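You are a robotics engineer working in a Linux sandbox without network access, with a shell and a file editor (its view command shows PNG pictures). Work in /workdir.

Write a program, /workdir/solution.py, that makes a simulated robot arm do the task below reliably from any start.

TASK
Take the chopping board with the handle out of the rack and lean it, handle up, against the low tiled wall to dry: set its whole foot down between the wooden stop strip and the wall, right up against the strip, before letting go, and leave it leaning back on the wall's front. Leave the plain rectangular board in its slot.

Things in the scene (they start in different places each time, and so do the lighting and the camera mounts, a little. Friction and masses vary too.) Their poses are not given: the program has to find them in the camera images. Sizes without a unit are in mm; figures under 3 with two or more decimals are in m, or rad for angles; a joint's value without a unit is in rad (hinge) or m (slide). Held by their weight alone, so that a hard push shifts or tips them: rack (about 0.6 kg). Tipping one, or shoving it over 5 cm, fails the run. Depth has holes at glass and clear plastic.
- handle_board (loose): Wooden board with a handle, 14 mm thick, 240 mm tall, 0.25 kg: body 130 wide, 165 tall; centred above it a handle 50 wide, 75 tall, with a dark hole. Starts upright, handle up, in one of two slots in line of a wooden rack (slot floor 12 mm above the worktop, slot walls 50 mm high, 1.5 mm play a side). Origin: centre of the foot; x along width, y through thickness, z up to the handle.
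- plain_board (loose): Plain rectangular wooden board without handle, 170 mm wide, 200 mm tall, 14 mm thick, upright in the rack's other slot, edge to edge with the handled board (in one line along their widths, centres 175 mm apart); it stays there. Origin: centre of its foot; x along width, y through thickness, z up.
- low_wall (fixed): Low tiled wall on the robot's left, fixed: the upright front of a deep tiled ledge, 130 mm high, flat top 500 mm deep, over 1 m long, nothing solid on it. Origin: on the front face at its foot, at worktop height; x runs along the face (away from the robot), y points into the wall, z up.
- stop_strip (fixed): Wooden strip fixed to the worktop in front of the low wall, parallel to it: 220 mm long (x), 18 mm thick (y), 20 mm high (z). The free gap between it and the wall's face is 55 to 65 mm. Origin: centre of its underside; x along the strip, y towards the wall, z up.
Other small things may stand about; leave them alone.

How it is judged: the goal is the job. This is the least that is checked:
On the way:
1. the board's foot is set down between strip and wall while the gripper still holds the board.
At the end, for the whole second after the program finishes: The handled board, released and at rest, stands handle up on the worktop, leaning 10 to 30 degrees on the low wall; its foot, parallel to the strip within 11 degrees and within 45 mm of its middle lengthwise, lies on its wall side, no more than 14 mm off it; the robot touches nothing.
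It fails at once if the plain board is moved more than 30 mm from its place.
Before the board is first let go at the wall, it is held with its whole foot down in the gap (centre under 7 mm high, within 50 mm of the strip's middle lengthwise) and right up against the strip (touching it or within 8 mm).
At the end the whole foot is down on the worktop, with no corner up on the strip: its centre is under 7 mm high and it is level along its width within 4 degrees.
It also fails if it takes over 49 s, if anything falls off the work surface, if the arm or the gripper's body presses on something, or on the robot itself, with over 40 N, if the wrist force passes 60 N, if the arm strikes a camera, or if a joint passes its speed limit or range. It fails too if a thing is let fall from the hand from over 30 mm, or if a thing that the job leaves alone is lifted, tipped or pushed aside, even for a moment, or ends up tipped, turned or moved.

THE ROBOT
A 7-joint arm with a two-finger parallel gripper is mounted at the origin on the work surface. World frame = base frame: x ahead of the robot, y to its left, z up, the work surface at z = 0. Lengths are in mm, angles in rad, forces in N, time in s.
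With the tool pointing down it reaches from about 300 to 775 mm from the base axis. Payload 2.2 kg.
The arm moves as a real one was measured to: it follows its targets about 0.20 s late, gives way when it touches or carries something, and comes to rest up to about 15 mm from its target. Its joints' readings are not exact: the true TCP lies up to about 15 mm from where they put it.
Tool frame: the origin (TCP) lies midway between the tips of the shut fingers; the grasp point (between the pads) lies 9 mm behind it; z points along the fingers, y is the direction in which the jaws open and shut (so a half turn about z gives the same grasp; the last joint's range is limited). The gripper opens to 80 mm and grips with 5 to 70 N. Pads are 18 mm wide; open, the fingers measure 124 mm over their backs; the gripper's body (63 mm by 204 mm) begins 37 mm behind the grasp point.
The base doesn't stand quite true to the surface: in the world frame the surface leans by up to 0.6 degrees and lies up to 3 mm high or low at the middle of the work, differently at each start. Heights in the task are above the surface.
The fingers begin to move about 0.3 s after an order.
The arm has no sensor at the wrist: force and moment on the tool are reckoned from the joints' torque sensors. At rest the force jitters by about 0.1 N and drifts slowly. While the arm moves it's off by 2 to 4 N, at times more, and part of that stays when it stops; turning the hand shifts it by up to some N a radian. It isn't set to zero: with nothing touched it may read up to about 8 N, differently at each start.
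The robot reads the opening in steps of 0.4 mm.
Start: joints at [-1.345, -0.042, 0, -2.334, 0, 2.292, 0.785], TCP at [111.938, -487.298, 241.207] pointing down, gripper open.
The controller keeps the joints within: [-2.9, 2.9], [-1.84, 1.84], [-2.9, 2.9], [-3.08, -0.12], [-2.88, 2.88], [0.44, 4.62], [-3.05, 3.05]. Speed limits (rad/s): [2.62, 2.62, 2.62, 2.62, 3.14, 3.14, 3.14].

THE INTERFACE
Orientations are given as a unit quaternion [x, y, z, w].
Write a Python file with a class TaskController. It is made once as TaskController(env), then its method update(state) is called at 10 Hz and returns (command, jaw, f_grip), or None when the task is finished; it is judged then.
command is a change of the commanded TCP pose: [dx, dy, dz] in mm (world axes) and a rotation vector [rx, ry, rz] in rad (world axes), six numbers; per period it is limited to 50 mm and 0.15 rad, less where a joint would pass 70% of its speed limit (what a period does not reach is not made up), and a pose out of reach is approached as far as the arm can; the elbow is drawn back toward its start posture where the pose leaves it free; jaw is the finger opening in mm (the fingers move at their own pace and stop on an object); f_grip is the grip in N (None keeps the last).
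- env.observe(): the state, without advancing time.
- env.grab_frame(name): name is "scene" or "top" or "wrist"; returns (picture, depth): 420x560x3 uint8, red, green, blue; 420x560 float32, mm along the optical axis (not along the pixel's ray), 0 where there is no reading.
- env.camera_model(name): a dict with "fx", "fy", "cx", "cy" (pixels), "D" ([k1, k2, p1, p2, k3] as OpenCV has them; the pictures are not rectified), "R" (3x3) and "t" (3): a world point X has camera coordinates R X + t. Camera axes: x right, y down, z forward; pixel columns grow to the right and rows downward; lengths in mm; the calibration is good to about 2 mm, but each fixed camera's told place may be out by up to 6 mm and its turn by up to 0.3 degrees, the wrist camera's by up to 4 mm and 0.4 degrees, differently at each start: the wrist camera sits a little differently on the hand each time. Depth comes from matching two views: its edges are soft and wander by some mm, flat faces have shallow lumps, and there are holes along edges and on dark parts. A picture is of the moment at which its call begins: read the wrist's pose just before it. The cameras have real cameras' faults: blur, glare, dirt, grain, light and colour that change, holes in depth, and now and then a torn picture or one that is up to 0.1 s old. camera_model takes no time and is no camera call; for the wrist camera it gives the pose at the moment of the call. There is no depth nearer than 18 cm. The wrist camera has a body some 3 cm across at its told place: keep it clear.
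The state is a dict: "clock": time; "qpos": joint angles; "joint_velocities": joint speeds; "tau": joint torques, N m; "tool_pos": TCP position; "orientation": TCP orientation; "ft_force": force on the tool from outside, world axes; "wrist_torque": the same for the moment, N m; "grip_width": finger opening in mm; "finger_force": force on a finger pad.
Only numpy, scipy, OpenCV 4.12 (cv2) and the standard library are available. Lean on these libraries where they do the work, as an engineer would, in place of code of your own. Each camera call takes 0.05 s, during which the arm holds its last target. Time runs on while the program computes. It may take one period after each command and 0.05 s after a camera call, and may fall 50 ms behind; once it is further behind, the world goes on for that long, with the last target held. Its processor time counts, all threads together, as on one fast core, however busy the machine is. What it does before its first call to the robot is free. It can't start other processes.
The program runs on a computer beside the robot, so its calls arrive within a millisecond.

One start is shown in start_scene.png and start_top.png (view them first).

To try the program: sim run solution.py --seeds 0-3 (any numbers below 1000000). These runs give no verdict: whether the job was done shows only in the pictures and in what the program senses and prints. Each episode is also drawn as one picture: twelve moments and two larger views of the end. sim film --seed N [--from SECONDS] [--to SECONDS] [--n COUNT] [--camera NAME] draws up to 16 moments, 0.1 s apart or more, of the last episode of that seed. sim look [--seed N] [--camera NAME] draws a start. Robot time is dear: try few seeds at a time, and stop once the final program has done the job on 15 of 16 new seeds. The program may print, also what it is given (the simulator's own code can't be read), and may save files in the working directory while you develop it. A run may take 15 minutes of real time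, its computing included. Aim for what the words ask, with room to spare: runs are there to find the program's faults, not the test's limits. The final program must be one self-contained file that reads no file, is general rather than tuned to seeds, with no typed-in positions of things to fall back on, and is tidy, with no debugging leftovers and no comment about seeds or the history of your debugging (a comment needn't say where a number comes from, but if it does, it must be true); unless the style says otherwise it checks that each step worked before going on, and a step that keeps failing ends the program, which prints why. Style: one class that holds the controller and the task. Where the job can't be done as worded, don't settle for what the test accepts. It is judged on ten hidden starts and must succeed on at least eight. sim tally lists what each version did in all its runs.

```bash
cd /workdir; ls -la; sim --help; python3 -V; nproc
```

View /workdir/start_scene.png

View /workdir/start_top.png

```text
total 524
drwxr-xr-x  3 agent agent   4096 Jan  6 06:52 .
drwxr-xr-x 23 root  root    4096 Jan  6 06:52 ..
drwxr-xr-x  2 agent agent   4096 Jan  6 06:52 pics
-rw-r--r--  1 agent agent 219033 Jan  1  1970 start_scene.png
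-rw-r--r--  1 agent agent 299054 Jan  1  1970 start_top.png
usage: sim [-h] {run,look,film,tally} ...

positional arguments:
  {run,look,film,tally}

options:
  -h, --help            show this help message and exit
Python 3.13.15
4
```

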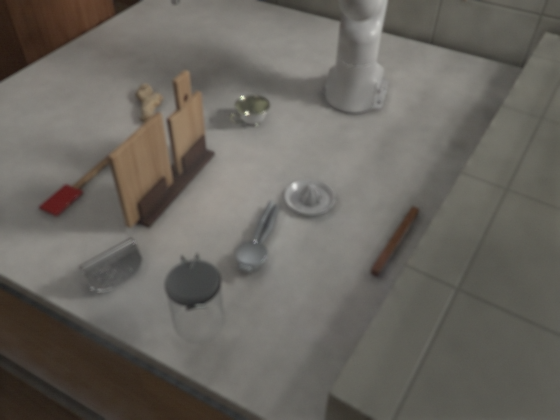

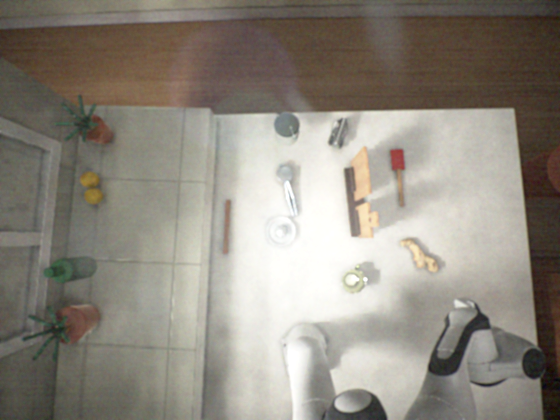

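```bash
cd /workdir; sim run -h; sim look -h; sim film -h; sim tally; for s in 1 2 3; do sim look --seed $s; done; ls pics; python3 -c "import matplotlib, PIL"; pip list 2>/dev/null
```

```text
usage: sim run [-h] [--seeds SEEDS] [--film] program

positional arguments:
  program

options:
  -h, --help     show this help message and exit
  --seeds SEEDS
  --film
usage: sim look [-h] [--seed SEED] [--camera CAMERA]

options:
  -h, --help       show this help message and exit
  --seed SEED
  --camera CAMERA
usage: sim film [-h] [--seed SEED] [--from START] [--to STOP] [--n N]
                [--camera CAMERA]

options:
  -h, --help       show this help message and exit
  --seed SEED
  --from START
  --to STOP
  --n N
  --camera CAMERA
no runs yet
picture: /workdir/pics/look_1.png
picture: /workdir/pics/look_2.png
picture: /workdir/pics/look_3.png
look_1.png
look_2.png
look_3.png
Traceback (most recent call last):
  File "<string>", line 1, in <module>
    import matplotlib, PIL
ModuleNotFoundError: No module named 'matplotlib'
```

View /workdir/pics/look_1.png

View /workdir/pics/look_2.png

View /workdir/pics/look_3.png

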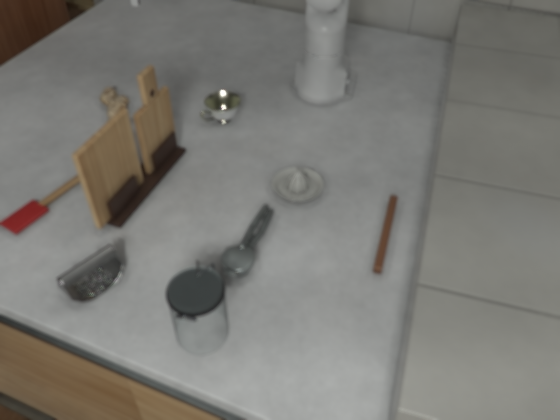

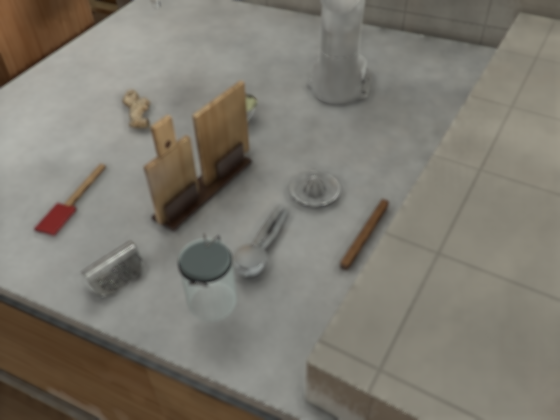

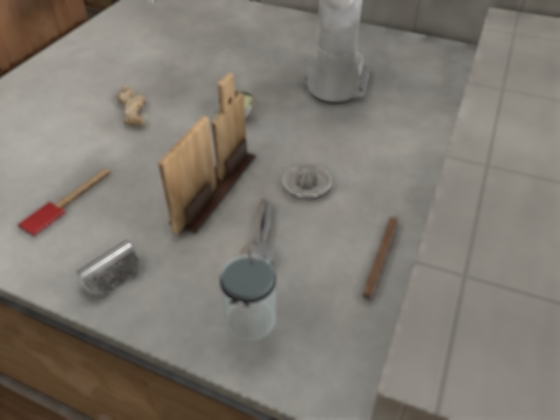

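```bash
cd /workdir; mkdir -p data; cat > probe.py <<'E'
import numpy as np, pickle, time, os
from scipy.spatial.transform import Rotation as Rot
class TaskController:
    def __init__(s, env):
        s.env=env; s.log=[]; s.fr=[]; s.g=s.run(); s.st=env.observe()
        s.p=np.array(s.st['tool_pos'],float); s.R=Rot.from_quat(s.st['orientation'])
    def snap(s,n,tag):
        st=s.env.observe(); m=s.env.camera_model(n); im,d=s.env.grab_frame(n)
        s.fr.append(dict(tag=tag,name=n,m=m,im=im,d=d,st=st))
    def move(s,p,R,T):
        p0=s.p.copy(); R0=s.R; rv=(R*R0.inv()).as_rotvec(); n=int(T*10)
        for i in range(1,n+1):
            u=i/n; u=u*u*(3-2*u)
            pn=p0+u*(np.array(p)-p0); Rn=Rot.from_rotvec(rv*u)*R0
            c=np.r_[pn-s.p,(Rn*s.R.inv()).as_rotvec()]; s.p=pn; s.R=Rn
            yield c
        for i in range(12): yield np.zeros(6)
    def run(s):
        for n in ['scene','top','wrist','top','scene']: s.snap(n,'start')
        yield np.zeros(6)
        D=Rot.from_euler('x',np.pi)
        yield from s.move([400,-100,450],D,3)
        s.snap('wrist','rack'); s.snap('wrist','rack'); s.snap('top','rack')
        yield from s.move([400,280,300],D,2.5)
        s.snap('wrist','strip'); s.snap('wrist','strip');s.snap('top','strip');s.snap('scene','strip')
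        k=len(os.listdir('data'))
        pickle.dump((s.fr,s.log),open('data/p%d_%d.pkl'%(k,os.getpid()),'wb')); print(k,os.getpid(), s.st)
    def update(s,st):
        s.st=st; s.log.append((st,s.p.copy(),s.R.as_quat()))
        c=next(s.g,None)
        return None if c is None else (c,80,None)
E
time sim run probe.py --seeds 0-2; ls data pics
```

```text
seed 0: ran (9.9 s)
  peaks (forces smoothed over 0.04 s; joint_speed as a share of its limit): {'wrist_N': 0.62, 'joint_speed': 0.17}
  printed:
    2 1075 {'clock': 8.4, 'qpos': array([ 0.30053933, -0.17560282,  0.29428854, -2.31288909,  0.07897316,
            2.12904803,  1.32532692]), 'joint_velocities': array([ 0.10840083,  0.00755662, -0.10524496, -0.00016258, -0.02057098,
            0.00068019,  0.01716547]), 'tau': array([  0.79114704, -23.37552951,  -2.3804448 ,  24.96048454,
            -0.43350665,   3.78993903,   0.46808651]), 'tool_pos': array([393.96897422, 275.23824144, 298.46002111]), 'orientation': array([ 0.99993388,  0.00394536, -0.01042048, -0.00284432]), 'ft_force': array([-1.49196842, -0.44732439, -2.4971626 ]), 'wrist_torque': array([-0.17465021,  0.23002837,  0.06369711]), 'finger_force': 0.0, 'grip_width': 79.94999999999999}
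seed 1: ran (9.9 s)
  peaks (forces smoothed over 0.04 s; joint_speed as a share of its limit): {'wrist_N': 0.66, 'joint_speed': 0.17}
  printed:
    1 1076 {'clock': 8.4, 'qpos': array([ 0.30054629, -0.17550481,  0.29428109, -2.31278583,  0.07893113,
            2.1290091 ,  1.32530309]), 'joint_velocities': array([ 0.10944765,  0.00479036, -0.10684935,  0.0002183 , -0.02203334,
            0.00062925,  0.01625264]), 'tau': array([  0.90847708, -21.25661997,  -2.19931532,  22.35252361,
            -0.38343722,   2.75452559,   0.51240395]), 'tool_pos': array([393.99103355, 275.25034301, 298.45857717]), 'orientation': array([ 0.99993368,  0.00397125, -0.01043196, -0.00283406]), 'ft_force': array([1.00336888, 0.91910733, 1.013909  ]), 'wrist_torque': array([ 0.00720854, -0.15594955,  0.09779287]), 'finger_force': 0.0, 'grip_width': 79.94999999999999}
seed 2: ran (9.9 s)
  peaks (forces smoothed over 0.04 s; joint_speed as a share of its limit): {'wrist_N': 0.65, 'joint_speed': 0.17}
  printed:
    0 1077 {'clock': 8.4, 'qpos': array([ 0.30056369, -0.17564149,  0.29430691, -2.31290009,  0.07900911,
            2.1290138 ,  1.32538637]), 'joint_velocities': array([ 0.10953016,  0.00546425, -0.10631973, -0.0017877 , -0.02098044,
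           -0.00108999,  0.01728009]), 'tau': array([  0.5929028 , -23.06209928,  -2.53987776,  24.25661969,
            -0.66385123,   3.21415193,   0.32238671]), 'tool_pos': array([393.94638387, 275.25322611, 298.46946822]), 'orientation': array([ 0.99993385,  0.00392712, -0.01042879, -0.00284896]), 'ft_force': array([-1.01203769,  0.75287789, -2.51308171]), 'wrist_torque': array([ 0.16936859, -0.09885635, -0.08302496]), 'finger_force': 0.0, 'grip_width': 79.94999999999999}
seed 0 drawn, picture: /workdir/pics/film_3_0.png
seed 1 drawn, picture: /workdir/pics/film_3_1.png
seed 2 drawn, picture: /workdir/pics/film_3_2.png
3 run
data:
p0_1077.pkl
p1_1076.pkl
p2_1075.pkl

pics:
film_3_0.png
film_3_1.png
film_3_2.png
look_1.png
look_2.png
look_3.png

real	0m11.483s
user	0m0.026s
sys	0m0.000s
```

```bash
cd /workdir; cat > view.py <<'E'
import pickle,sys,cv2,numpy as np
np.set_printoptions(precision=3,suppress=True,linewidth=160)
from scipy.spatial.transform import Rotation as Rot
fr,log=pickle.load(open(sys.argv[1],'rb'))
t=[]
for f in fr:
    m=f['m'];R=np.array(m['R']);c=-R.T@np.array(m['t'])
    print(f['tag'],f['name'],c,m['fx'],m['cx'],m['cy'],m['D'])
    if f['name']=='wrist':
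        T=Rot.from_quat(f['st']['orientation']).as_matrix(); print(T.T@(c-f['st']['tool_pos']),'\n',T.T@R.T)
for i in [0,1,5,8]:
    f=fr[i];d=f['d'];lo,hi=np.percentile(d[d>0],[1,90])
    dd=cv2.applyColorMap(np.clip((d-lo)/(hi-lo)*255,0,255).astype('u1'),cv2.COLORMAP_TURBO);dd[d==0]=0
    t.append(np.vstack([f['im'][...,::-1],dd]))
cv2.imwrite('v.png',np.hstack(t))
for st,p,q in log[::2]:
    print(round(st['clock'],2),p,st['tool_pos']-p,(Rot.from_quat(st['orientation'])*Rot.from_quat(q).inv()).as_rotvec(),st['ft_force'],st['wrist_torque'])
E
python3 view.py data/p2_1075.pkl
```

View /workdir/v.png

```text
start scene [1292.316  436.183  887.96 ] 539.5833333333334 279.5 209.5 [0. 0. 0. 0. 0.]
start top [ 422.745   70.103 1178.945] 292.25 284.25 210.75 [-0.021  0.     0.     0.     0.   ]
start wrist [ 138.253 -554.846  333.383] 381.045 272.20250000000004 211.88 [-0.051  0.055 -0.001  0.    -0.018]
[ 71.603 -10.5   -91.763] 
 [[ 0.001 -0.943 -0.333]
 [ 1.     0.001 -0.   ]
 [ 0.001 -0.333  0.943]]
start top [ 422.745   70.103 1178.945] 292.25 284.25 210.75 [-0.021  0.     0.     0.     0.   ]
start scene [1292.316  436.183  887.96 ] 539.5833333333334 279.5 209.5 [0. 0. 0. 0. 0.]
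rack wrist [469.035 -88.108 538.156] 381.045 272.20250000000004 211.88 [-0.051  0.055 -0.001  0.    -0.018]
[ 71.597 -10.489 -91.761] 
 [[ 0.001 -0.943 -0.333]
 [ 1.     0.001 -0.   ]
 [ 0.001 -0.333  0.943]]
rack wrist [468.997 -88.086 538.148] 381.045 272.20250000000004 211.88 [-0.051  0.055 -0.001  0.    -0.018]
[ 71.6   -10.483 -91.758] 
 [[ 0.001 -0.943 -0.333]
 [ 1.     0.001 -0.   ]
 [ 0.001 -0.333  0.943]]
rack top [ 422.745   70.103 1178.945] 292.25 284.25 210.75 [-0.021  0.     0.     0.     0.   ]
strip wrist [467.383 285.784 388.765] 381.045 272.20250000000004 211.88 [-0.051  0.055 -0.001  0.    -0.018]
[ 71.6   -10.492 -91.757] 
 [[ 0.001 -0.943 -0.333]
 [ 1.     0.001 -0.   ]
 [ 0.001 -0.333  0.943]]
strip wrist [467.381 285.782 388.752] 381.045 272.20250000000004 211.88 [-0.051  0.055 -0.001  0.    -0.018]
[ 71.601 -10.494 -91.76 ] 
 [[ 0.001 -0.943 -0.333]
 [ 1.     0.001 -0.   ]
 [ 0.001 -0.333  0.943]]
strip top [ 422.745   70.103 1178.945] 292.25 284.25 210.75 [-0.021  0.     0.     0.     0.   ]
strip scene [1292.316  436.183  887.96 ] 539.5833333333334 279.5 209.5 [0. 0. 0. 0. 0.]
0.0 [ 112.011 -487.46   241.582] [0. 0. 0.] [0. 0. 0.] [ 1.698  0.958 -1.458] [ 0.163 -0.216  0.048]
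0.45 [ 112.949 -486.197  242.261] [-0.956 -1.272 -0.681] [-0.    -0.    -0.004] [ 1.612  0.547 -1.417] [ 0.098 -0.195  0.028]
0.65 [ 120.074 -476.611  247.418] [ -6.716 -10.532  -5.847] [-0.     0.    -0.035] [ 1.769  0.506 -0.998] [ 0.09  -0.274  0.035]
0.85 [ 133.343 -458.759  257.02 ] [-11.234 -24.055 -14.52 ] [ 0.002  0.001 -0.07 ] [ 1.689  0.705 -1.294] [ 0.16  -0.257  0.055]
1.05 [ 151.732 -434.019  270.328] [-14.031 -33.748 -19.952] [ 0.006  0.005 -0.094] [ 0.624  1.02  -3.464] [0.187 0.028 0.06 ]
1.25 [ 174.216 -403.768  286.6  ] [-16.627 -40.149 -21.657] [ 0.005  0.011 -0.111] [-0.028 -0.606 -1.132] [-0.1    0.022 -0.026]
1.45 [ 199.773 -369.385  305.095] [-19.259 -44.353 -22.467] [ 0.002  0.021 -0.123] [ 0.011  0.555 -2.868] [0.077 0.095 0.034]
1.65 [ 227.377 -332.246  325.073] [-20.314 -46.238 -22.882] [-0.001  0.024 -0.132] [ 1.584  2.377 -4.761] [ 0.319 -0.103  0.069]
1.85 [ 256.005 -293.73   345.791] [-20.602 -46.183 -22.57 ] [-0.004  0.025 -0.138] [-0.692  0.194 -2.562] [-0.02   0.196  0.028]
2.05 [ 284.634 -255.213  366.509] [-20.873 -44.212 -22.377] [-0.009  0.023 -0.139] [-0.503  0.183 -2.507] [-0.018  0.172  0.029]
2.25 [ 312.238 -218.075  386.487] [-22.69  -39.757 -24.846] [-0.015  0.02  -0.136] [-3.085  0.358 -1.936] [0.023 0.565 0.115]
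2.45 [ 337.794 -183.691  404.982] [-22.969 -35.684 -24.084] [-0.022  0.015 -0.129] [-2.511  1.015 -2.28 ] [0.107 0.478 0.122]
2.65 [ 360.279 -153.441  421.254] [-21.533 -31.443 -21.463] [-0.027  0.009 -0.116] [-2.316 -0.31  -3.46 ] [-0.144  0.516  0.099]
2.85 [ 378.667 -128.701  434.562] [-20.905 -25.368 -16.978] [-0.033  0.001 -0.1  ] [-3.222 -1.558 -2.806] [-0.344  0.631  0.099]
3.05 [ 391.936 -110.849  444.164] [-17.956 -18.309 -12.506] [-0.034 -0.006 -0.078] [-0.125 -0.103 -3.681] [-0.145  0.126  0.01 ]
3.25 [ 399.061 -101.263  449.321] [-11.659 -10.284  -8.857] [-0.029 -0.009 -0.051] [-2.871 -0.947 -1.087] [-0.187  0.549  0.12 ]
3.45 [ 400. -100.  450.] [-3.893 -1.201 -5.487] [-0.023 -0.009 -0.023] [-4.96  -0.419 -1.657] [-0.15   0.924  0.238]
3.65 [ 400. -100.  450.] [-1.361  0.831 -4.821] [-0.012 -0.01  -0.014] [-4.743 -0.29  -3.51 ] [-0.201  0.892  0.224]
3.85 [ 400. -100.  450.] [-1.068  0.924 -4.935] [-0.002 -0.012 -0.011] [-4.737 -1.186 -2.923] [-0.328  0.876  0.214]
4.05 [ 400. -100.  450.] [-0.881  1.872 -4.797] [ 0.006 -0.014 -0.006] [-4.955  0.467 -2.735] [-0.057  0.915  0.262]
4.25 [ 400. -100.  450.] [-0.976  2.013 -4.677] [ 0.008 -0.014 -0.   ] [-3.633  0.262 -2.377] [-0.096  0.688  0.189]
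4.45 [ 400. -100.  450.] [-1.125  1.85  -4.679] [ 0.009 -0.014  0.005] [-4.042 -0.188 -3.823] [-0.246  0.769  0.205]
4.8 [400.    -98.225 449.299] [-1.254 -0.025 -4.068] [ 0.011 -0.014  0.011] [-4.461 -0.515 -3.092] [-0.264  0.839  0.228]
5.0 [400.    -84.897 444.038] [ -0.555 -10.702   0.954] [ 0.012 -0.013  0.011] [-5.174 -1.415 -3.828] [-0.422  0.95   0.253]
5.2 [400.   -60.48 434.4 ] [  1.802 -23.025   8.979] [ 0.013 -0.009  0.011] [-4.739 -2.39  -1.194] [-0.473  0.836  0.217]
5.4 [400.    -27.308 421.306] [  2.336 -32.93   13.167] [0.011 0.011 0.014] [-3.102 -2.159 -2.851] [-0.509  0.548  0.138]
5.6 [400.     12.285 405.677] [  3.848 -40.284  14.859] [-0.004  0.026  0.018] [-4.245  0.18  -1.395] [-0.002  0.719  0.214]
5.8 [400.     55.964 388.435] [  4.718 -43.942  15.85 ] [-0.013  0.028  0.021] [-4.444 -0.326 -2.987] [-0.165  0.761  0.226]
6.0 [400.    101.394 370.502] [  2.465 -45.252  17.697] [-0.018  0.021  0.022] [-2.702  0.508 -3.741] [-0.052  0.484  0.139]
6.2 [400.   146.24 352.8 ] [ -0.905 -45.436  19.482] [-0.023  0.011  0.022] [-1.767 -1.708 -2.25 ] [-0.36   0.3    0.056]
6.4 [400.    188.168 336.25 ] [ -2.377 -44.159  18.945] [-0.026  0.004  0.021] [-3.416 -1.513 -1.558] [-0.298  0.597  0.145]
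6.6 [400.    224.842 321.773] [ -4.405 -41.027  14.614] [-0.024  0.001  0.019] [-3.034 -1.96  -1.57 ] [-0.374  0.544  0.121]
6.8 [400.    253.929 310.291] [ -7.488 -34.778   9.621] [-0.013  0.003  0.015] [-5.403  0.011 -3.328] [-0.126  0.935  0.245]
7.0 [400.    273.093 302.726] [ -8.738 -24.747   6.512] [0.001 0.01  0.01 ] [-4.472 -0.757 -3.908] [-0.329  0.775  0.201]
7.2 [400. 280. 300.] [ -8.328 -12.619   1.667] [0.004 0.014 0.009] [-2.331  1.571 -2.721] [0.127 0.39  0.118]
7.4 [400. 280. 300.] [-7.528 -4.666 -1.986] [0.004 0.019 0.009] [-2.848 -1.946 -2.706] [-0.462  0.474  0.118]
7.6 [400. 280. 300.] [-6.    -4.718 -2.052] [0.005 0.02  0.008] [-1.352 -1.009 -2.992] [-0.304  0.217  0.057]
7.8 [400. 280. 300.] [-5.747 -4.947 -1.654] [0.005 0.02  0.008] [-1.223 -0.13  -3.323] [-0.179  0.195  0.063]
8.0 [400. 280. 300.] [-5.956 -4.725 -1.491] [0.006 0.02  0.008] [-1.189 -0.339 -2.975] [-0.203  0.186  0.052]
8.2 [400. 280. 300.] [-6.01  -4.725 -1.511] [0.006 0.02  0.008] [-0.976 -0.29  -2.844] [-0.177  0.15   0.049]
8.4 [400. 280. 300.] [-6.031 -4.762 -1.54 ] [0.006 0.021 0.008] [-1.492 -0.447 -2.497] [-0.175  0.23   0.064]
```

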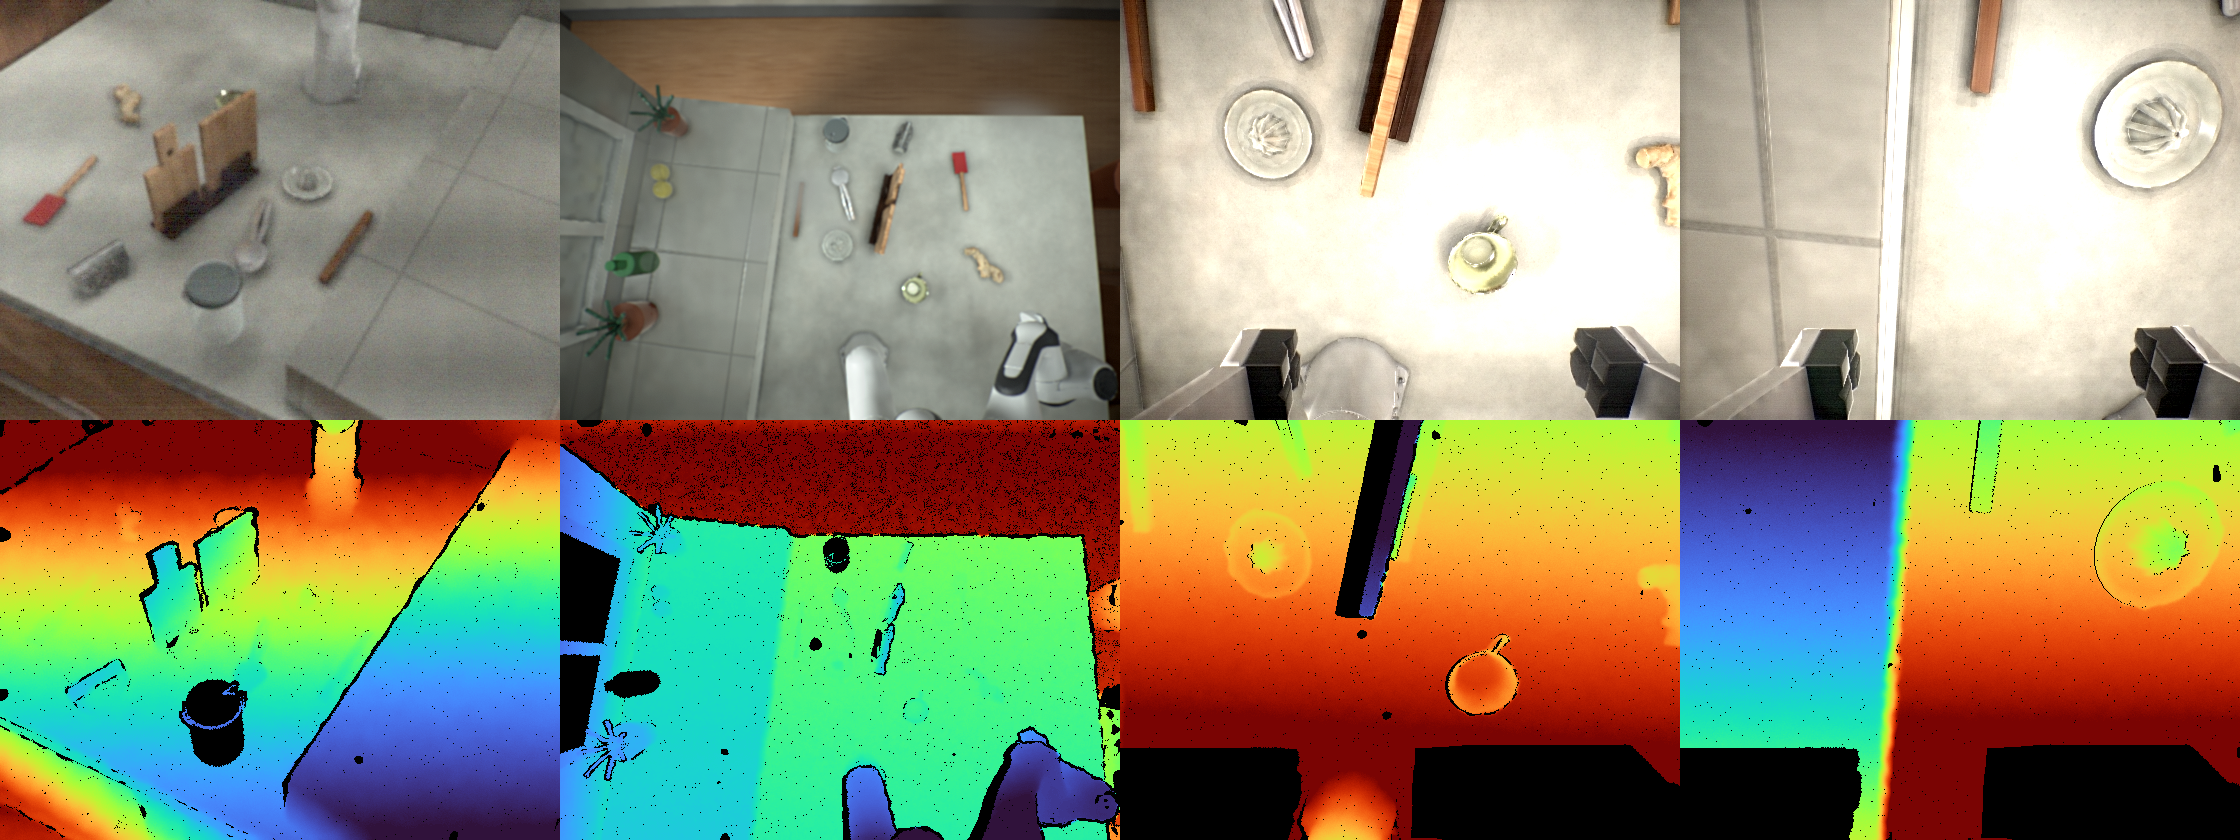

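```bash
cd /workdir; cat > pc.py <<'E'
import pickle,sys,cv2,glob,numpy as np
np.set_printoptions(precision=3,suppress=True,linewidth=160)
def cloud(f):
    m=f['m'];d=f['d'];K=np.array([[m['fx'],0,m['cx']],[0,m['fy'],m['cy']],[0,0,1]])
    v,u=np.nonzero(d>0)
    xy=cv2.undistortPoints(np.c_[u,v].astype('f4')[:,None],K,np.array(m['D']))[:,0]
    P=np.c_[xy,np.ones(len(u))]*d[v,u][:,None]
    return (P-m['t'])@np.array(m['R']),f['im'][v,u]
def plane(P):
    k=(abs(P[:,2])<25)&(P[:,0]>150)&(P[:,0]<800)&(abs(P[:,1])<500);Q=P[k];A=np.c_[Q[:,:2]-[450,0],np.ones(len(Q))];k=np.ones(len(Q),bool)
    for t in [12,8,5,4]:
        c=np.linalg.lstsq(A[k],Q[k,2],rcond=None)[0];r=Q[:,2]-A@c;k=abs(r)<t
    return c,r[k].std()
def hm(P,lo,hi,rad=1):
    im=np.zeros((700,900,3),'u1');P=P[np.argsort(P[:,2])]
    c=cv2.applyColorMap(np.clip((P[:,2]-lo)/(hi-lo)*255,0,255).astype('u1')[:,None],cv2.COLORMAP_TURBO)[:,0]
    r=(850-P[:,0]).astype(int);cc=(600-P[:,1]).astype(int);k=(r>0)&(r<697)&(cc>0)&(cc<897)
    for a in range(rad):
      for b in range(rad): im[r[k]+a,cc[k]+b]=c[k]
    return im
if __name__=='__main__':
  for fn in sorted(glob.glob('data/p*.pkl')):
    fr,log=pickle.load(open(fn,'rb'));t=[]
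    for i in [0,4,1,3,5,8]:
        P,_=cloud(fr[i]);c,s=plane(P);print(fn,fr[i]['name'],c*[57.3,57.3,1],s)
        P[:,2]-=np.c_[P[:,:2]-[450,0],np.ones(len(P))]@c
        if i in(0,1,8): t.append(np.vstack([hm(P,-5,260,3 if i<5 else 1),hm(P,-5,30,3 if i<5 else 1)]))
    cv2.imwrite('v.png',np.hstack(t))
E
python3 pc.py
```

View /workdir/v.png

```text
data/p0_1077.pkl scene [ 0.103  0.661 -3.341] 2.0396075005070435
data/p0_1077.pkl scene [ 0.086  0.612 -3.318] 2.0243836807407782
data/p0_1077.pkl top [0.247 0.45  8.964] 2.1401777069993195
data/p0_1077.pkl top [0.307 0.467 9.06 ] 2.1496790778982775
data/p0_1077.pkl wrist [ 0.322 -1.047  0.388] 1.1195804303476729
data/p0_1077.pkl wrist [ 1.28  -0.365  8.18 ] 0.9057615130062373
data/p1_1076.pkl scene [-0.513  0.149 -5.209] 1.9796763592375421
data/p1_1076.pkl scene [-0.453  0.16  -5.424] 1.9919428284079272
data/p1_1076.pkl top [-0.508  0.282 -2.656] 2.12965908765856
data/p1_1076.pkl top [-0.491  0.264 -2.754] 2.140120083167191
data/p1_1076.pkl wrist [-0.349 -1.214  3.497] 1.1105880818094496
data/p1_1076.pkl wrist [ 0.583 -0.502  9.444] 0.8980567771977515
data/p2_1075.pkl scene [-0.245  0.561  8.416] 2.050486285278529
data/p2_1075.pkl scene [-0.159  0.522  8.235] 2.0616180476788926
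data/p2_1075.pkl top [0.013 0.443 1.192] 2.1262215181272417
data/p2_1075.pkl top [0.039 0.437 1.071] 2.1235512839893875
data/p2_1075.pkl wrist [ 0.139 -0.619  5.513] 1.1129172674717307
data/p2_1075.pkl wrist [ 1.054  0.076 10.008] 0.8911707423237699
```

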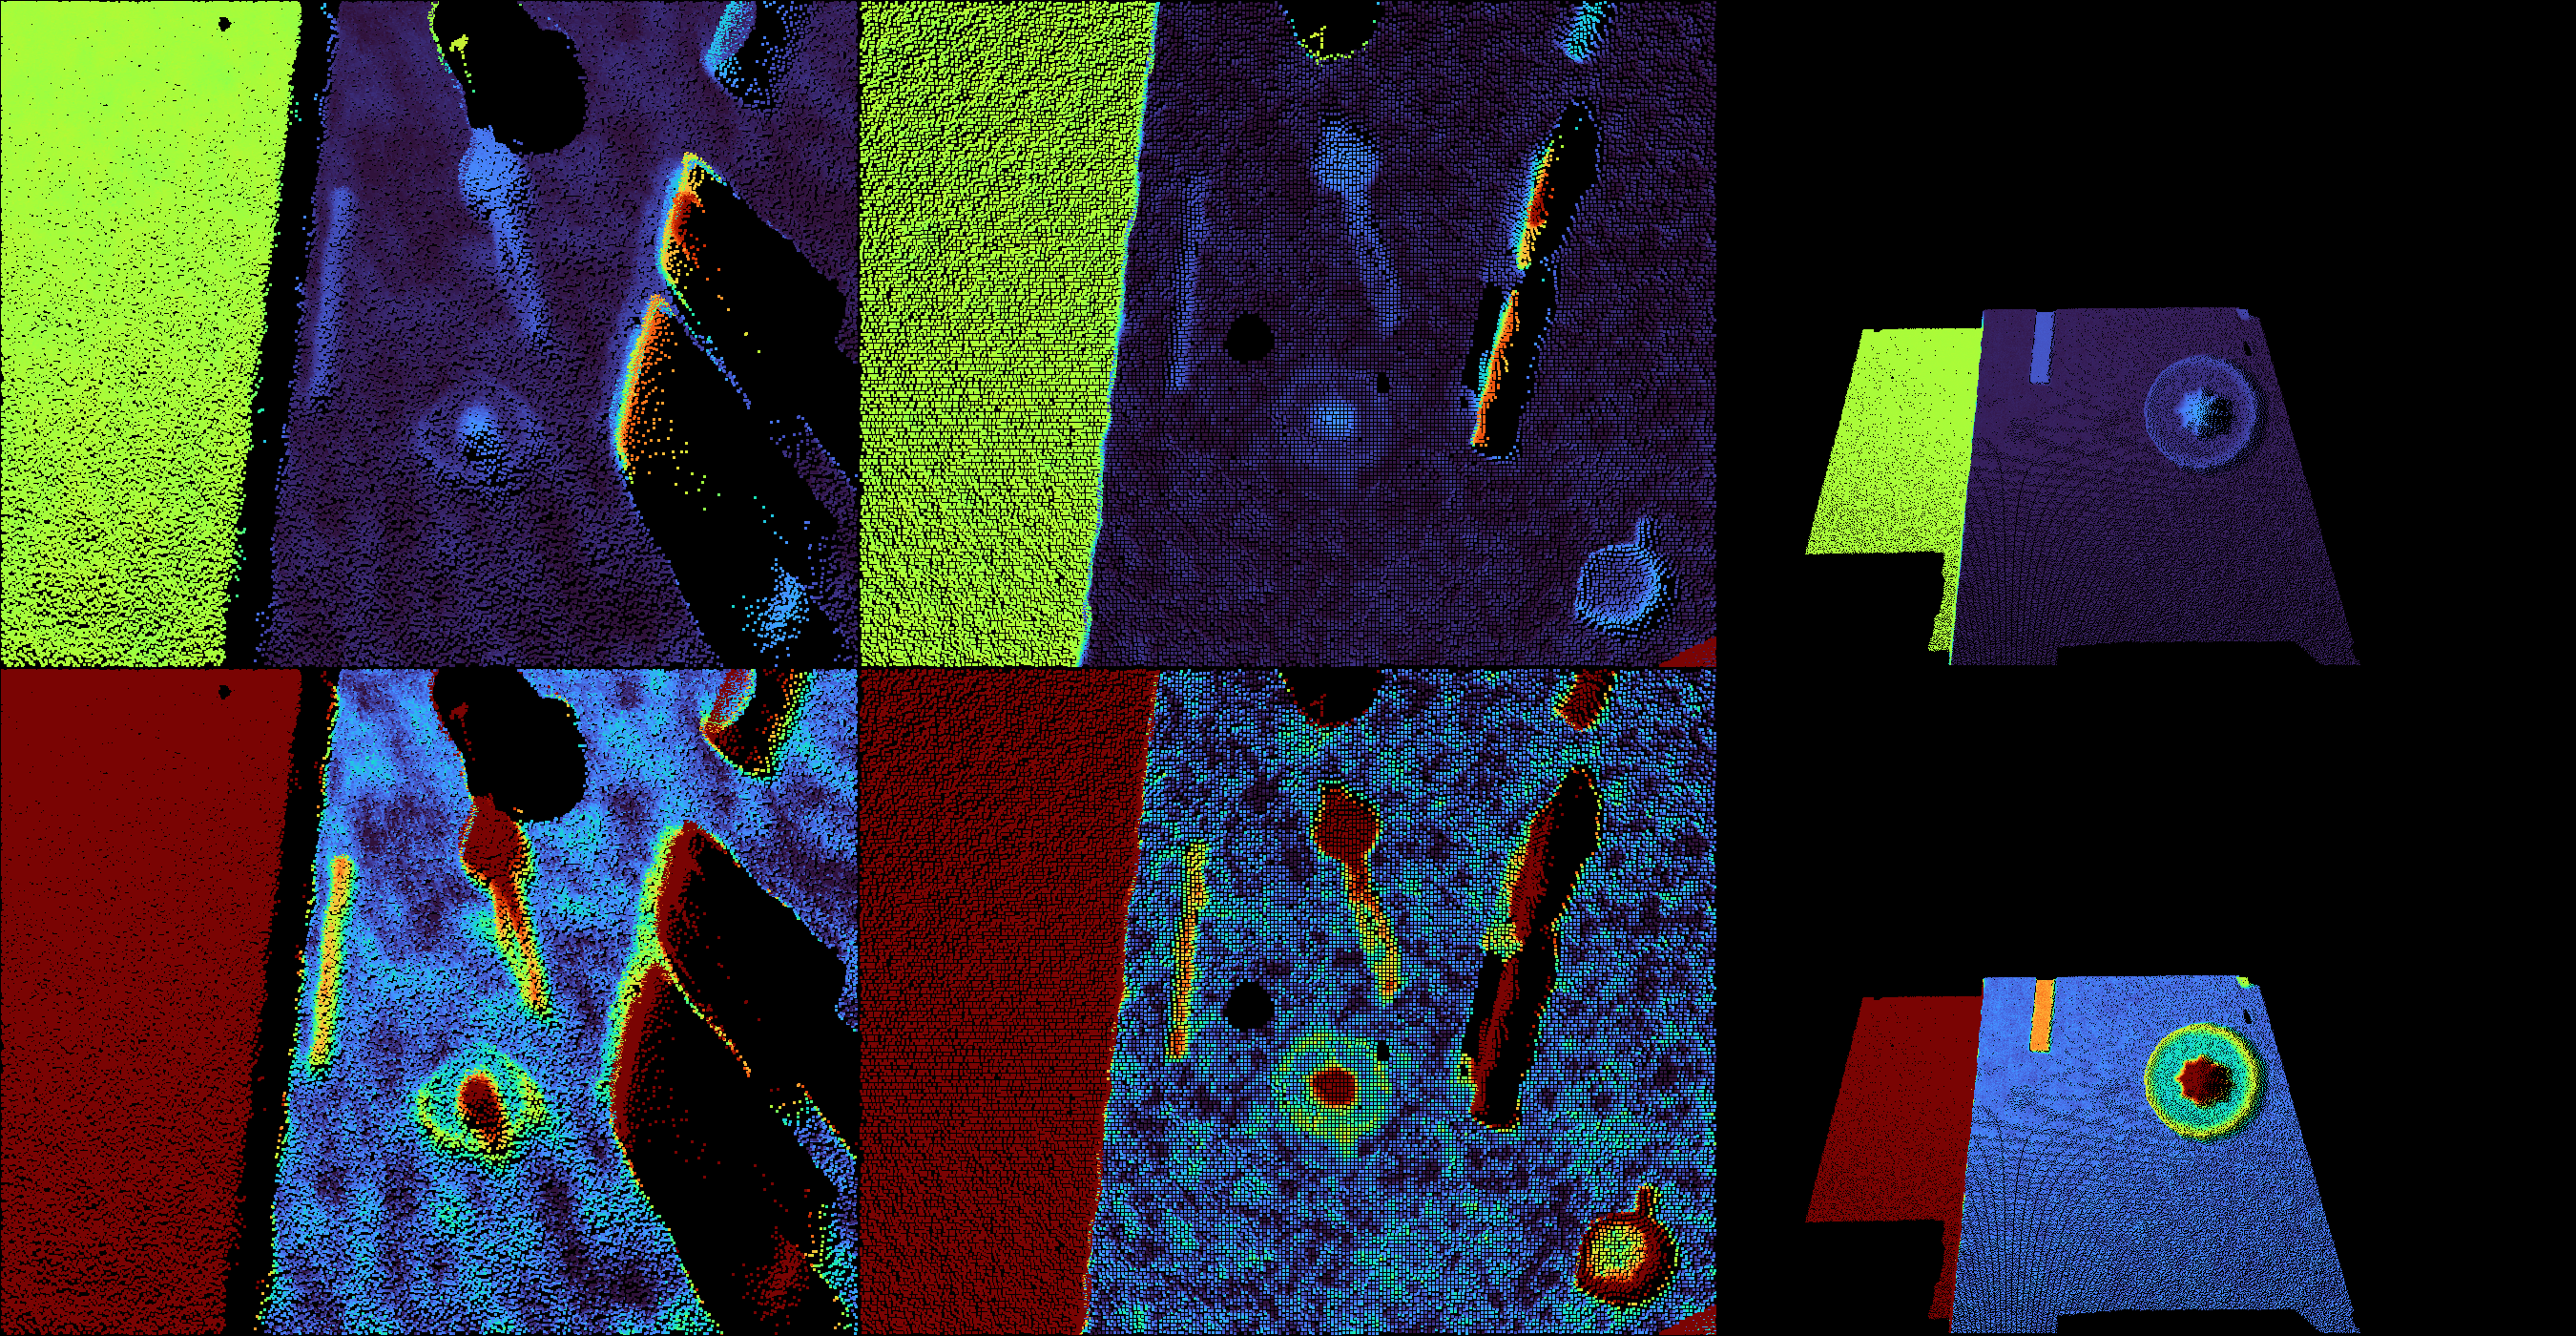

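```bash
cd /workdir; cat > ft.py <<'E'
import pickle,glob,numpy as np
np.set_printoptions(precision=3,suppress=True,linewidth=160)
for fn in sorted(glob.glob('data/p*.pkl')):
    fr,log=pickle.load(open(fn,'rb'))
    F=np.array([l[0]['ft_force'] for l in log]);M=np.array([l[0]['wrist_torque'] for l in log])
    A=np.c_[F,np.ones(len(F))];c=np.linalg.lstsq(A,M,rcond=None)[0];print(c.T,(M-A@c).std(0),F.std(0))
E
python3 ft.py
cat > solution.py <<'E'
"""Take the handled chopping board out of its rack and lean it on the low wall.

The fixed cameras give a rough map. The wrist camera then measures the strip and the board
from close to the poses in which the arm will work on them, so that the errors of the joint
readings cancel. The worktop, the strip and the wall are finally found by touch.

Poses are 4x4 matrices in the frame of the arm's readings. Lengths are in mm, angles in rad.
"""
from collections import deque

import cv2
import numpy as np
from scipy import ndimage, optimize
from scipy.spatial.transform import Rotation

PERIOD = 0.1
LAG_STEPS = 3               # periods after which a target shows in the readings

BOARD_THICK, BOARD_TALL, BODY_WIDE, BODY_TALL, HANDLE_WIDE = 14.0, 240.0, 130.0, 165.0, 50.0
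PLAIN_TALL, SLOT_FLOOR = 200.0, 12.0
WALL_HIGH = 130.0
STRIP_LONG, STRIP_THICK, STRIP_HIGH = 220.0, 18.0, 20.0
GAP_MIN, GAP_MAX = 55.0, 65.0

GRIP_DEPTH = 32.0           # fingertips below the top of the handle
GRIP_FORCE = 60.0
JAW_OPEN, JAW_CLEAR = 80.0, 50.0
TRAVEL_HEIGHT = 380.0       # of the TCP: the empty hand clears the boards, a held board the wall


class StepFailed(Exception):
    """A step did not have the effect it should have had."""


def pose(position=(0, 0, 0), rotvec=(0, 0, 0)):
    T = np.eye(4)
    T[:3, :3] = Rotation.from_rotvec(rotvec).as_matrix()
    T[:3, 3] = position
    return T


def difference(A, B):
    """The shift and the rotation vector (world axes) that take pose B to pose A."""
    return np.r_[A[:3, 3] - B[:3, 3], Rotation.from_matrix(A[:3, :3] @ B[:3, :3].T).as_rotvec()]


def displaced(T, change):
    """Pose T after a shift and a turn about its own origin (world axes)."""
    out = pose(T[:3, 3] + change[:3], change[3:])
    out[:3, :3] = out[:3, :3] @ T[:3, :3]
    return out


def local(T, points):
    """Points in the coordinates of frame T."""
    return (points - T[:3, 3]) @ T[:3, :3]


def line_frame(points):
    """Level frame on the worktop whose x axis is the line through the points, seen from above."""
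    dx, dy, x, y = cv2.fitLine(np.float32(points[:, :2]), cv2.DIST_HUBER, 2.0, 0.01, 0.001).ravel()
    return pose((x, y, 0), (0, 0, np.arctan2(dy * np.sign(dx), abs(dx))))


def middle(values):
    """Midpoint and length of the range that evenly spread values cover, ignoring strays."""
    low, high = np.percentile(values, [3, 97])
    return (low + high) / 2, (high - low) / 0.94


def clusters(points, cell):
    """The points split into groups that hang together seen from above, largest first."""
    if len(points) == 0:
        return []
    index = tuple(((points[:, :2] - points[:, :2].min(0)) // cell).astype(int).T)
    grid = np.zeros([i.max() + 1 for i in index], bool)
    grid[index] = True
    labels, count = ndimage.label(grid, np.ones((3, 3)))
    labels = labels[index]
    return sorted((points[labels == k] for k in range(1, count + 1)), key=len, reverse=True)


def require(condition, complaint):
    if not condition:
        raise StepFailed(complaint)


class TaskController:
    HAND_DOWN = pose(rotvec=(np.pi, 0, 0))

    def __init__(self, env):
        self.env = env
        self.state = env.observe()
        self.goal = self.tool()             # where the tool should be
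        self.sent = self.tool()             # what the arm has been told
        self.trim = np.zeros(6)             # added to the goal against the arm's standing error
        self.history = deque([self.goal] * LAG_STEPS, LAG_STEPS)
        self.jaw = JAW_OPEN
        self.hold = None                    # pose of the held board in the tool frame
        self.steps = self.job()

    def update(self, state):
        self.state = state
        try:
            next(self.steps)
        except StopIteration:
            return None
        except StepFailed as why:
            print(f"Stopped at {state['clock']:.1f} s: {why}")
            return None
        self.history.append(self.goal)
        target = displaced(self.goal, self.trim)
        command = difference(target, self.sent)
        self.sent = target
        return command, self.jaw, GRIP_FORCE

    # ---------------------------------------------------------------- the task

    def job(self):
        rough_site, rough_board = yield from self.attempt(self.survey)
        site, gap = yield from self.attempt(self.measure_site, rough_site)
        yield from self.attempt(self.grasp, rough_board)
        yield from self.carry(site, gap)
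        yield from self.place(site, gap)

    def attempt(self, step, *args, tries=3):
        """Run a step, and again if it fails."""
        for left in reversed(range(tries)):
            try:
                return (yield from step(*args))
            except StepFailed as why:
                if not left:
                    raise
                print(f"Trying again: {why}")

    def survey(self):
        """Rough frames of the strip and the board, from the fixed cameras."""
        yield
        clouds = []
        for camera in ("top", "scene"):
            points = self.cloud(camera)
            points = local(self.worktop(points), points)
            reach = np.hypot(points[:, 0], points[:, 1])
            clouds.append(points[(points[:, 0] > 200) & (reach < 950) & (points[:, 2] > -20)])
        both = np.vstack(clouds)
        wall = self.find_wall(clouds[0])
        return self.find_strip_roughly(both, wall), self.find_board_roughly(both, wall)

    def measure_site(self, rough):
        """Frame at the foot of the strip's wall side, midway along it, and the gap to the wall."""
        view = rough @ pose((45, -10, 320)) @ self.HAND_DOWN
        if self.goal[2, 3] < 300:
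            yield from self.move(displaced(self.goal, [60, 40, TRAVEL_HEIGHT - self.goal[2, 3], 0, 0, 0]))
        yield from self.move(view)
        yield from self.settle(5, 0.03)
        points = self.cloud("wrist")
        worktop = self.worktop(points)
        site, gap = self.find_strip(local(worktop, points), rough)
        print('site', site[:3,3], rough[:3,3], gap, np.degrees(difference(site, rough)[5]))
        return worktop @ site, gap

    def grasp(self, rough):
        top = SLOT_FLOOR + BOARD_TALL
        self.jaw = JAW_OPEN
        yield from self.move(rough @ pose((10, 0, TRAVEL_HEIGHT)) @ self.HAND_DOWN)
        yield from self.settle(5, 0.03)
        points = self.cloud("wrist")
        worktop = self.worktop(points)
        board = self.find_board(local(worktop, points), rough)
        print('board', board[:3,3], rough[:3,3], np.degrees(difference(board, rough)[5]))
        board = worktop @ board
        self.jaw = JAW_CLEAR
        grip = board @ pose((0, 0, BOARD_TALL - GRIP_DEPTH)) @ self.HAND_DOWN
        yield from self.move(grip @ pose((0, 0, -GRIP_DEPTH - 20)))
        yield from self.move(grip, speed=80)
        yield from self.settle(1.0, 0.006)
        self.cloud('wrist')
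        foot = local(self.tool(), board[:3, 3])
        self.jaw = 0.0
        yield from self.wait(1.2)
        print('width', self.state['grip_width'], foot)
        self.cloud('wrist')
        self.hold = pose((foot[0], 0, foot[2])) @ self.HAND_DOWN
        yield from self.move(self.goal @ pose((0, 0, -70)), speed=100)

    def carry(self, site, gap):
        yield from self.move(self.goal @ pose((0, 0, -90)))
        self.cloud('wrist')
        yield from self.move(self.holding(site, (gap - BOARD_THICK) / 2, 160, 0))
        yield from self.move(self.holding(site, (gap - BOARD_THICK) / 2, 25, 0), speed=150)
        yield from self.settle(1.5, 0.008)
        self.cloud('wrist')

    def place(self, site, gap):
        out = (gap - BOARD_THICK) / 2
        self.mark='down'
        f0 = self.state['ft_force'].copy()
        for h in np.arange(25, -20, -1.5):
            self.goal = self.holding(site, out, h, 0)
            yield
            if self.state['ft_force'][2] - f0[2] > 7: break
        yield from self.wait(0.6)
        floor = local(site, (self.tool() @ self.hold)[:3, 3])[2]
        print('floor', floor, h)
        self.mark='up'
        yield from self.move(self.holding(site, out, floor + 4, 0))
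        yield from self.settle(1.5, 0.008)
        self.mark='side'
        for a in np.arange(out, -12, -1.5):
            self.goal = self.holding(site, a, floor + 4, 0)
            yield
        yield from self.wait(0.6)
        self.cloud('wrist')
        self.mark='tilt'
        lean = optimize.brentq(lambda t: BOARD_THICK * np.cos(t) + WALL_HIGH * np.tan(t) - gap, 0, 1)
        for u in np.linspace(0, 1, 30):
            self.goal = self.holding(site, -12 + 9*min(1,3*u), floor + 4 - 7*min(1,3*u), u * (lean + 0.04))
            yield
        yield from self.wait(0.8)
        self.cloud('wrist')
        self.mark='open'
        self.jaw = JAW_CLEAR
        yield from self.wait(1.0)
        self.cloud('wrist')
        self.hold = None
        yield from self.move(self.goal @ pose((0, 0, -70)), speed=100)
        yield from self.move(site @ pose((30, -30, TRAVEL_HEIGHT)) @ self.HAND_DOWN)
        yield from self.wait(0.6)
        self.cloud('wrist')

    def holding(self, site, off_strip, height, lean):
        """Tool pose that has the board's foot this far off the strip and above the worktop."""
        lowest_edge = pose((0, off_strip + BOARD_THICK * np.cos(lean), height), (-lean, 0, 0))
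        return site @ lowest_edge @ pose((0, -BOARD_THICK / 2, 0)) @ np.linalg.inv(self.hold)

    # ---------------------------------------------------------------- motion

    def tool(self):
        return pose(self.state["tool_pos"], Rotation.from_quat(self.state["orientation"]).as_rotvec())

    def wait(self, seconds):
        for _ in range(round(seconds / PERIOD)):
            yield

    def correct(self, gain):
        """Trim the command by a share of the tracking error."""
        self.trim += gain * difference(self.history[0], self.tool())
        self.trim = np.clip(self.trim, [-25] * 3 + [-0.08] * 3, [25] * 3 + [0.08] * 3)

    def move(self, target, speed=300.0):
        """Move in a straight line, starting and stopping smoothly."""
        start, change = self.goal, difference(target, self.goal)
        seconds = 0.5 + max(np.linalg.norm(change[:3]) / speed, np.linalg.norm(change[3:]) / 0.7)
        for u in np.linspace(0, 1, round(seconds / PERIOD) + 1)[1:]:
            self.goal = displaced(start, change * u * u * (3 - 2 * u))
            yield

    def settle(self, distance, angle):
        """Trim the command until the tool rests this close to its goal."""
        yield from self.wait(LAG_STEPS * PERIOD)
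        for _ in range(20):
            before = self.tool()
            self.correct(0.25)
            yield
            error, step = difference(self.goal, self.tool()), difference(self.tool(), before)
            if (np.linalg.norm(error[:3]) < distance and np.linalg.norm(error[3:]) < angle
                    and np.linalg.norm(step[:3]) < 0.6):
                return

    # ---------------------------------------------------------------- vision

    def cloud(self, camera):
        """World points of one depth picture."""
        model = self.env.camera_model(camera)
        _, depth = self.env.grab_frame(camera)
        rows, columns = np.nonzero(depth > 0)
        require(len(rows) > 10000, f"the {camera} camera gives no depth")
        K = np.array([[model["fx"], 0, model["cx"]], [0, model["fy"], model["cy"]], [0, 0, 1]])
        pixels = np.float32(np.c_[columns, rows])[:, None]
        rays = cv2.undistortPoints(pixels, K, np.array(model["D"], float))[:, 0]
        points = np.c_[rays, np.ones(len(rays))] * depth[rows, columns][:, None]
        return (points - model["t"]) @ np.array(model["R"])

    @staticmethod
    def worktop(points):
        """The world frame, tilted and raised to lie in the worktop as these points show it."""
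        near = points[(abs(points[:, 2]) < 35) & (np.hypot(points[:, 0], points[:, 1]) < 850)][::5]
        require(len(near) > 500, "the worktop is not in view")
        A = np.c_[near[:, :2], np.ones(len(near))]
        plane = np.array([0, 0, np.median(near[:, 2])])
        for tolerance in (12, 8, 5, 4, 3):
            flat = abs(near[:, 2] - A @ plane) < tolerance
            plane = np.linalg.lstsq(A[flat], near[flat, 2], rcond=None)[0]
        return pose((0, 0, plane[2]), (plane[1], -plane[0], 0))

    @staticmethod
    def find_wall(points):
        """Frame at the foot of the wall's face, y into the wall."""
        ledges = clusters(points[abs(points[:, 2] - WALL_HIGH) < 12], 8)
        require(ledges and len(ledges[0]) > 2000, "the low wall is not in view")
        ledge = ledges[0]
        band = ledge[:, 0] // 15
        edge = np.array([ledge[band == b][ledge[band == b, 1].argmin()] for b in np.unique(band)])
        return line_frame(edge)

    @staticmethod
    def find_strip_roughly(points, wall):
        """Slide the strip's footprint along the wall to where it best fits the heights."""
        p = local(wall, points)
        cell = 4.0
        edges = [np.arange(-600, 600, cell), np.arange(-130, -25, cell)]
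        count = np.histogram2d(p[:, 0], p[:, 1], edges)[0]
        height = np.histogram2d(p[:, 0], p[:, 1], edges, weights=np.clip(p[:, 2], 0, STRIP_HIGH))[0]

        def mean_height(long, thick):
            size = (round(long / cell), round(thick / cell))
            return ndimage.uniform_filter(height, size) / (ndimage.uniform_filter(count, size) + 0.05)

        fit = mean_height(STRIP_LONG, 20) - mean_height(STRIP_LONG + 56, 52)
        i, j = np.unravel_index(fit.argmax(), fit.shape)
        require(fit[i, j] > 3, "no strip is seen in front of the wall")
        return wall @ pose((edges[0][i] + cell / 2, edges[1][j] + (cell + STRIP_THICK) / 2, 0))

    @staticmethod
    def find_board_roughly(points, wall):
        """The handle is the top of the long, thin group of points that the two boards make."""
        tall = points[(points[:, 2] > WALL_HIGH + 15) & (local(wall, points)[:, 1] < -GAP_MAX)]
        for group in clusters(tall, 20):
            handle = group[group[:, 2] > SLOT_FLOOR + PLAIN_TALL + 12]
            if len(handle) < 20 or abs(np.percentile(handle[:, 2], 97) - SLOT_FLOOR - BOARD_TALL) > 20:
                continue
            line = line_frame(group)
            if middle(local(line, group)[:, 1])[1] < 60:
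                along, across, _ = np.median(local(line, handle), axis=0)
                return line @ pose((along, 0, 0))
        raise StepFailed("the handled board is not seen in the rack")

    @staticmethod
    def find_strip(points, rough):
        p = local(rough, points)
        p = p[abs(p[:, 0]) < STRIP_LONG / 2 + 40]
        tops = clusters(p[(abs(p[:, 1] + STRIP_THICK / 2) < 35) & (abs(p[:, 2] - STRIP_HIGH) < 5)], 3)
        require(tops and len(tops[0]) > 500, "the wrist camera does not see the strip")
        line = line_frame(tops[0])
        top = local(line, tops[0])
        (along, long), (across, thick) = middle(top[:, 0]), middle(top[:, 1])
        print('strip', long, thick, np.median(top[:,2]))
        site = line @ pose((along, across + STRIP_THICK / 2, 0))
        p = local(site, p)
        face = p[(abs(p[:, 1] - 60) < 25) & (abs(p[:, 2] - WALL_HIGH / 2) < 35)]
        print('face', len(face), np.percentile(face[:,1],[10,50,90]))
        return rough @ site, np.clip(np.median(face[:, 1]), GAP_MIN, GAP_MAX)

    @staticmethod
    def find_board(points, rough):
        p = local(rough, points)
        p = p[(abs(p[:, 1]) < 35) & (abs(p[:, 0]) < BODY_WIDE / 2 + 15)]
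        top = p[abs(p[:, 2] - SLOT_FLOOR - BOARD_TALL) < 15]
        require(len(top) > 300, "the wrist camera does not see the handle")
        height = np.median(top[:, 2])
        top = top[abs(top[:, 2] - height) < 4]
        shoulders = p[abs(p[:, 2] - (height - BOARD_TALL + BODY_TALL)) < 4]
        line = line_frame(np.vstack([top, shoulders]))
        top = local(line, top)
        (along, wide), (across, thick) = middle(top[:, 0]), middle(top[:, 1])
        print('handle', wide, thick, height, len(shoulders))
        return rough @ line @ pose((along, across, height - BOARD_TALL))
E
cat > devtail.py <<'E'

import pickle, os
_Base = TaskController
class _Env:
    def __init__(s, env, own): s.e=env; s.o=own
    def observe(s): return s.e.observe()
    def camera_model(s,n): return s.e.camera_model(n)
    def grab_frame(s,n):
        st=s.e.observe(); m=s.e.camera_model(n); im,d=s.e.grab_frame(n)
        s.o.fr.append(dict(name=n,m=m,im=im,d=d,st=st)); return im,d
class TaskController(_Base):
    def __init__(s, env):
        s.fr=[]; s.log=[]; s.mark=''
        np.set_printoptions(precision=2,suppress=True)
        _Base.__init__(s,_Env(env,s))
    def holding(s,site,*a):
        s.site_=site; return _Base.holding(s,site,*a)
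    def update(s,st):
        try: r=_Base.update(s,st)
        except Exception:
            import traceback; print(traceback.format_exc()); r=None
        g=s.steps; names=[]
        while g is not None and hasattr(g,'gi_code'): names.append(g.gi_code.co_name); g=g.gi_yieldfrom
        s.log.append(dict(st=st,goal=s.goal,sent=s.sent,hold=s.hold,site=getattr(s,'site_',None),mark=s.mark+' '+'/'.join(names[1:])))
        if r is None or st['clock']>48.5:
            fn='data/r%d.pkl'%os.getpid(); pickle.dump((s.fr,s.log),open(fn,'wb')); print(fn)
        return r
E
cat > off.py <<'E'
import pickle,glob,numpy as np,time
np.set_printoptions(precision=2,suppress=True)
from solution import *
class E:
    def __init__(s,fr): s.fr=fr
    def observe(s): return s.fr[0]['st']
    def f(s,n): return [f for f in s.fr if f['name']==n][0]
    def camera_model(s,n): return s.f(n)['m']
    def grab_frame(s,n): return s.f(n)['im'],s.f(n)['d']
if __name__=='__main__':
  for fn in sorted(glob.glob('data/p*.pkl')):
    fr,_=pickle.load(open(fn,'rb'));c=TaskController(E(fr));g=c.survey();next(g);t=time.time()
    try: next(g)
    except StopIteration as e: print([(T[:3,3],np.degrees(difference(T,np.eye(4))[5])) for T in e.value],time.time()-t)
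E
python3 off.py
```

```text
[[-0.002 -0.013 -0.074 -0.02 ]
 [ 0.04   0.012  0.039  0.01 ]
 [ 0.065 -0.032  0.001  0.007]] [0.072 0.047 0.03 ] [1.125 1.073 1.162]
[[ 0.011  0.023 -0.03   0.014]
 [-0.028  0.015 -0.076 -0.033]
 [ 0.024  0.046 -0.013  0.056]] [0.037 0.036 0.041] [1.186 1.782 1.083]
[[ 0.014  0.179  0.044  0.062]
 [-0.169  0.016 -0.016  0.014]
 [-0.038  0.019  0.003  0.047]] [0.034 0.04  0.029] [2.045 1.137 0.976]
[(array([513.19, 274.73,   0.  ]), np.float64(-5.5976179281473035)), (array([ 620.25, -142.66,    0.  ]), np.float64(-9.982925943715182))] 0.13099098205566406
[(array([476.61, 334.99,   0.  ]), np.float64(6.049669302609544)), (array([ 465.25, -240.71,    0.  ]), np.float64(1.5669909640076112))] 0.1174311637878418
[(array([542.93, 262.04,   0.  ]), np.float64(-6.6451734326622685)), (array([ 631.43, -105.94,    0.  ]), np.float64(-13.981409183847145))] 0.1320819854736328
```

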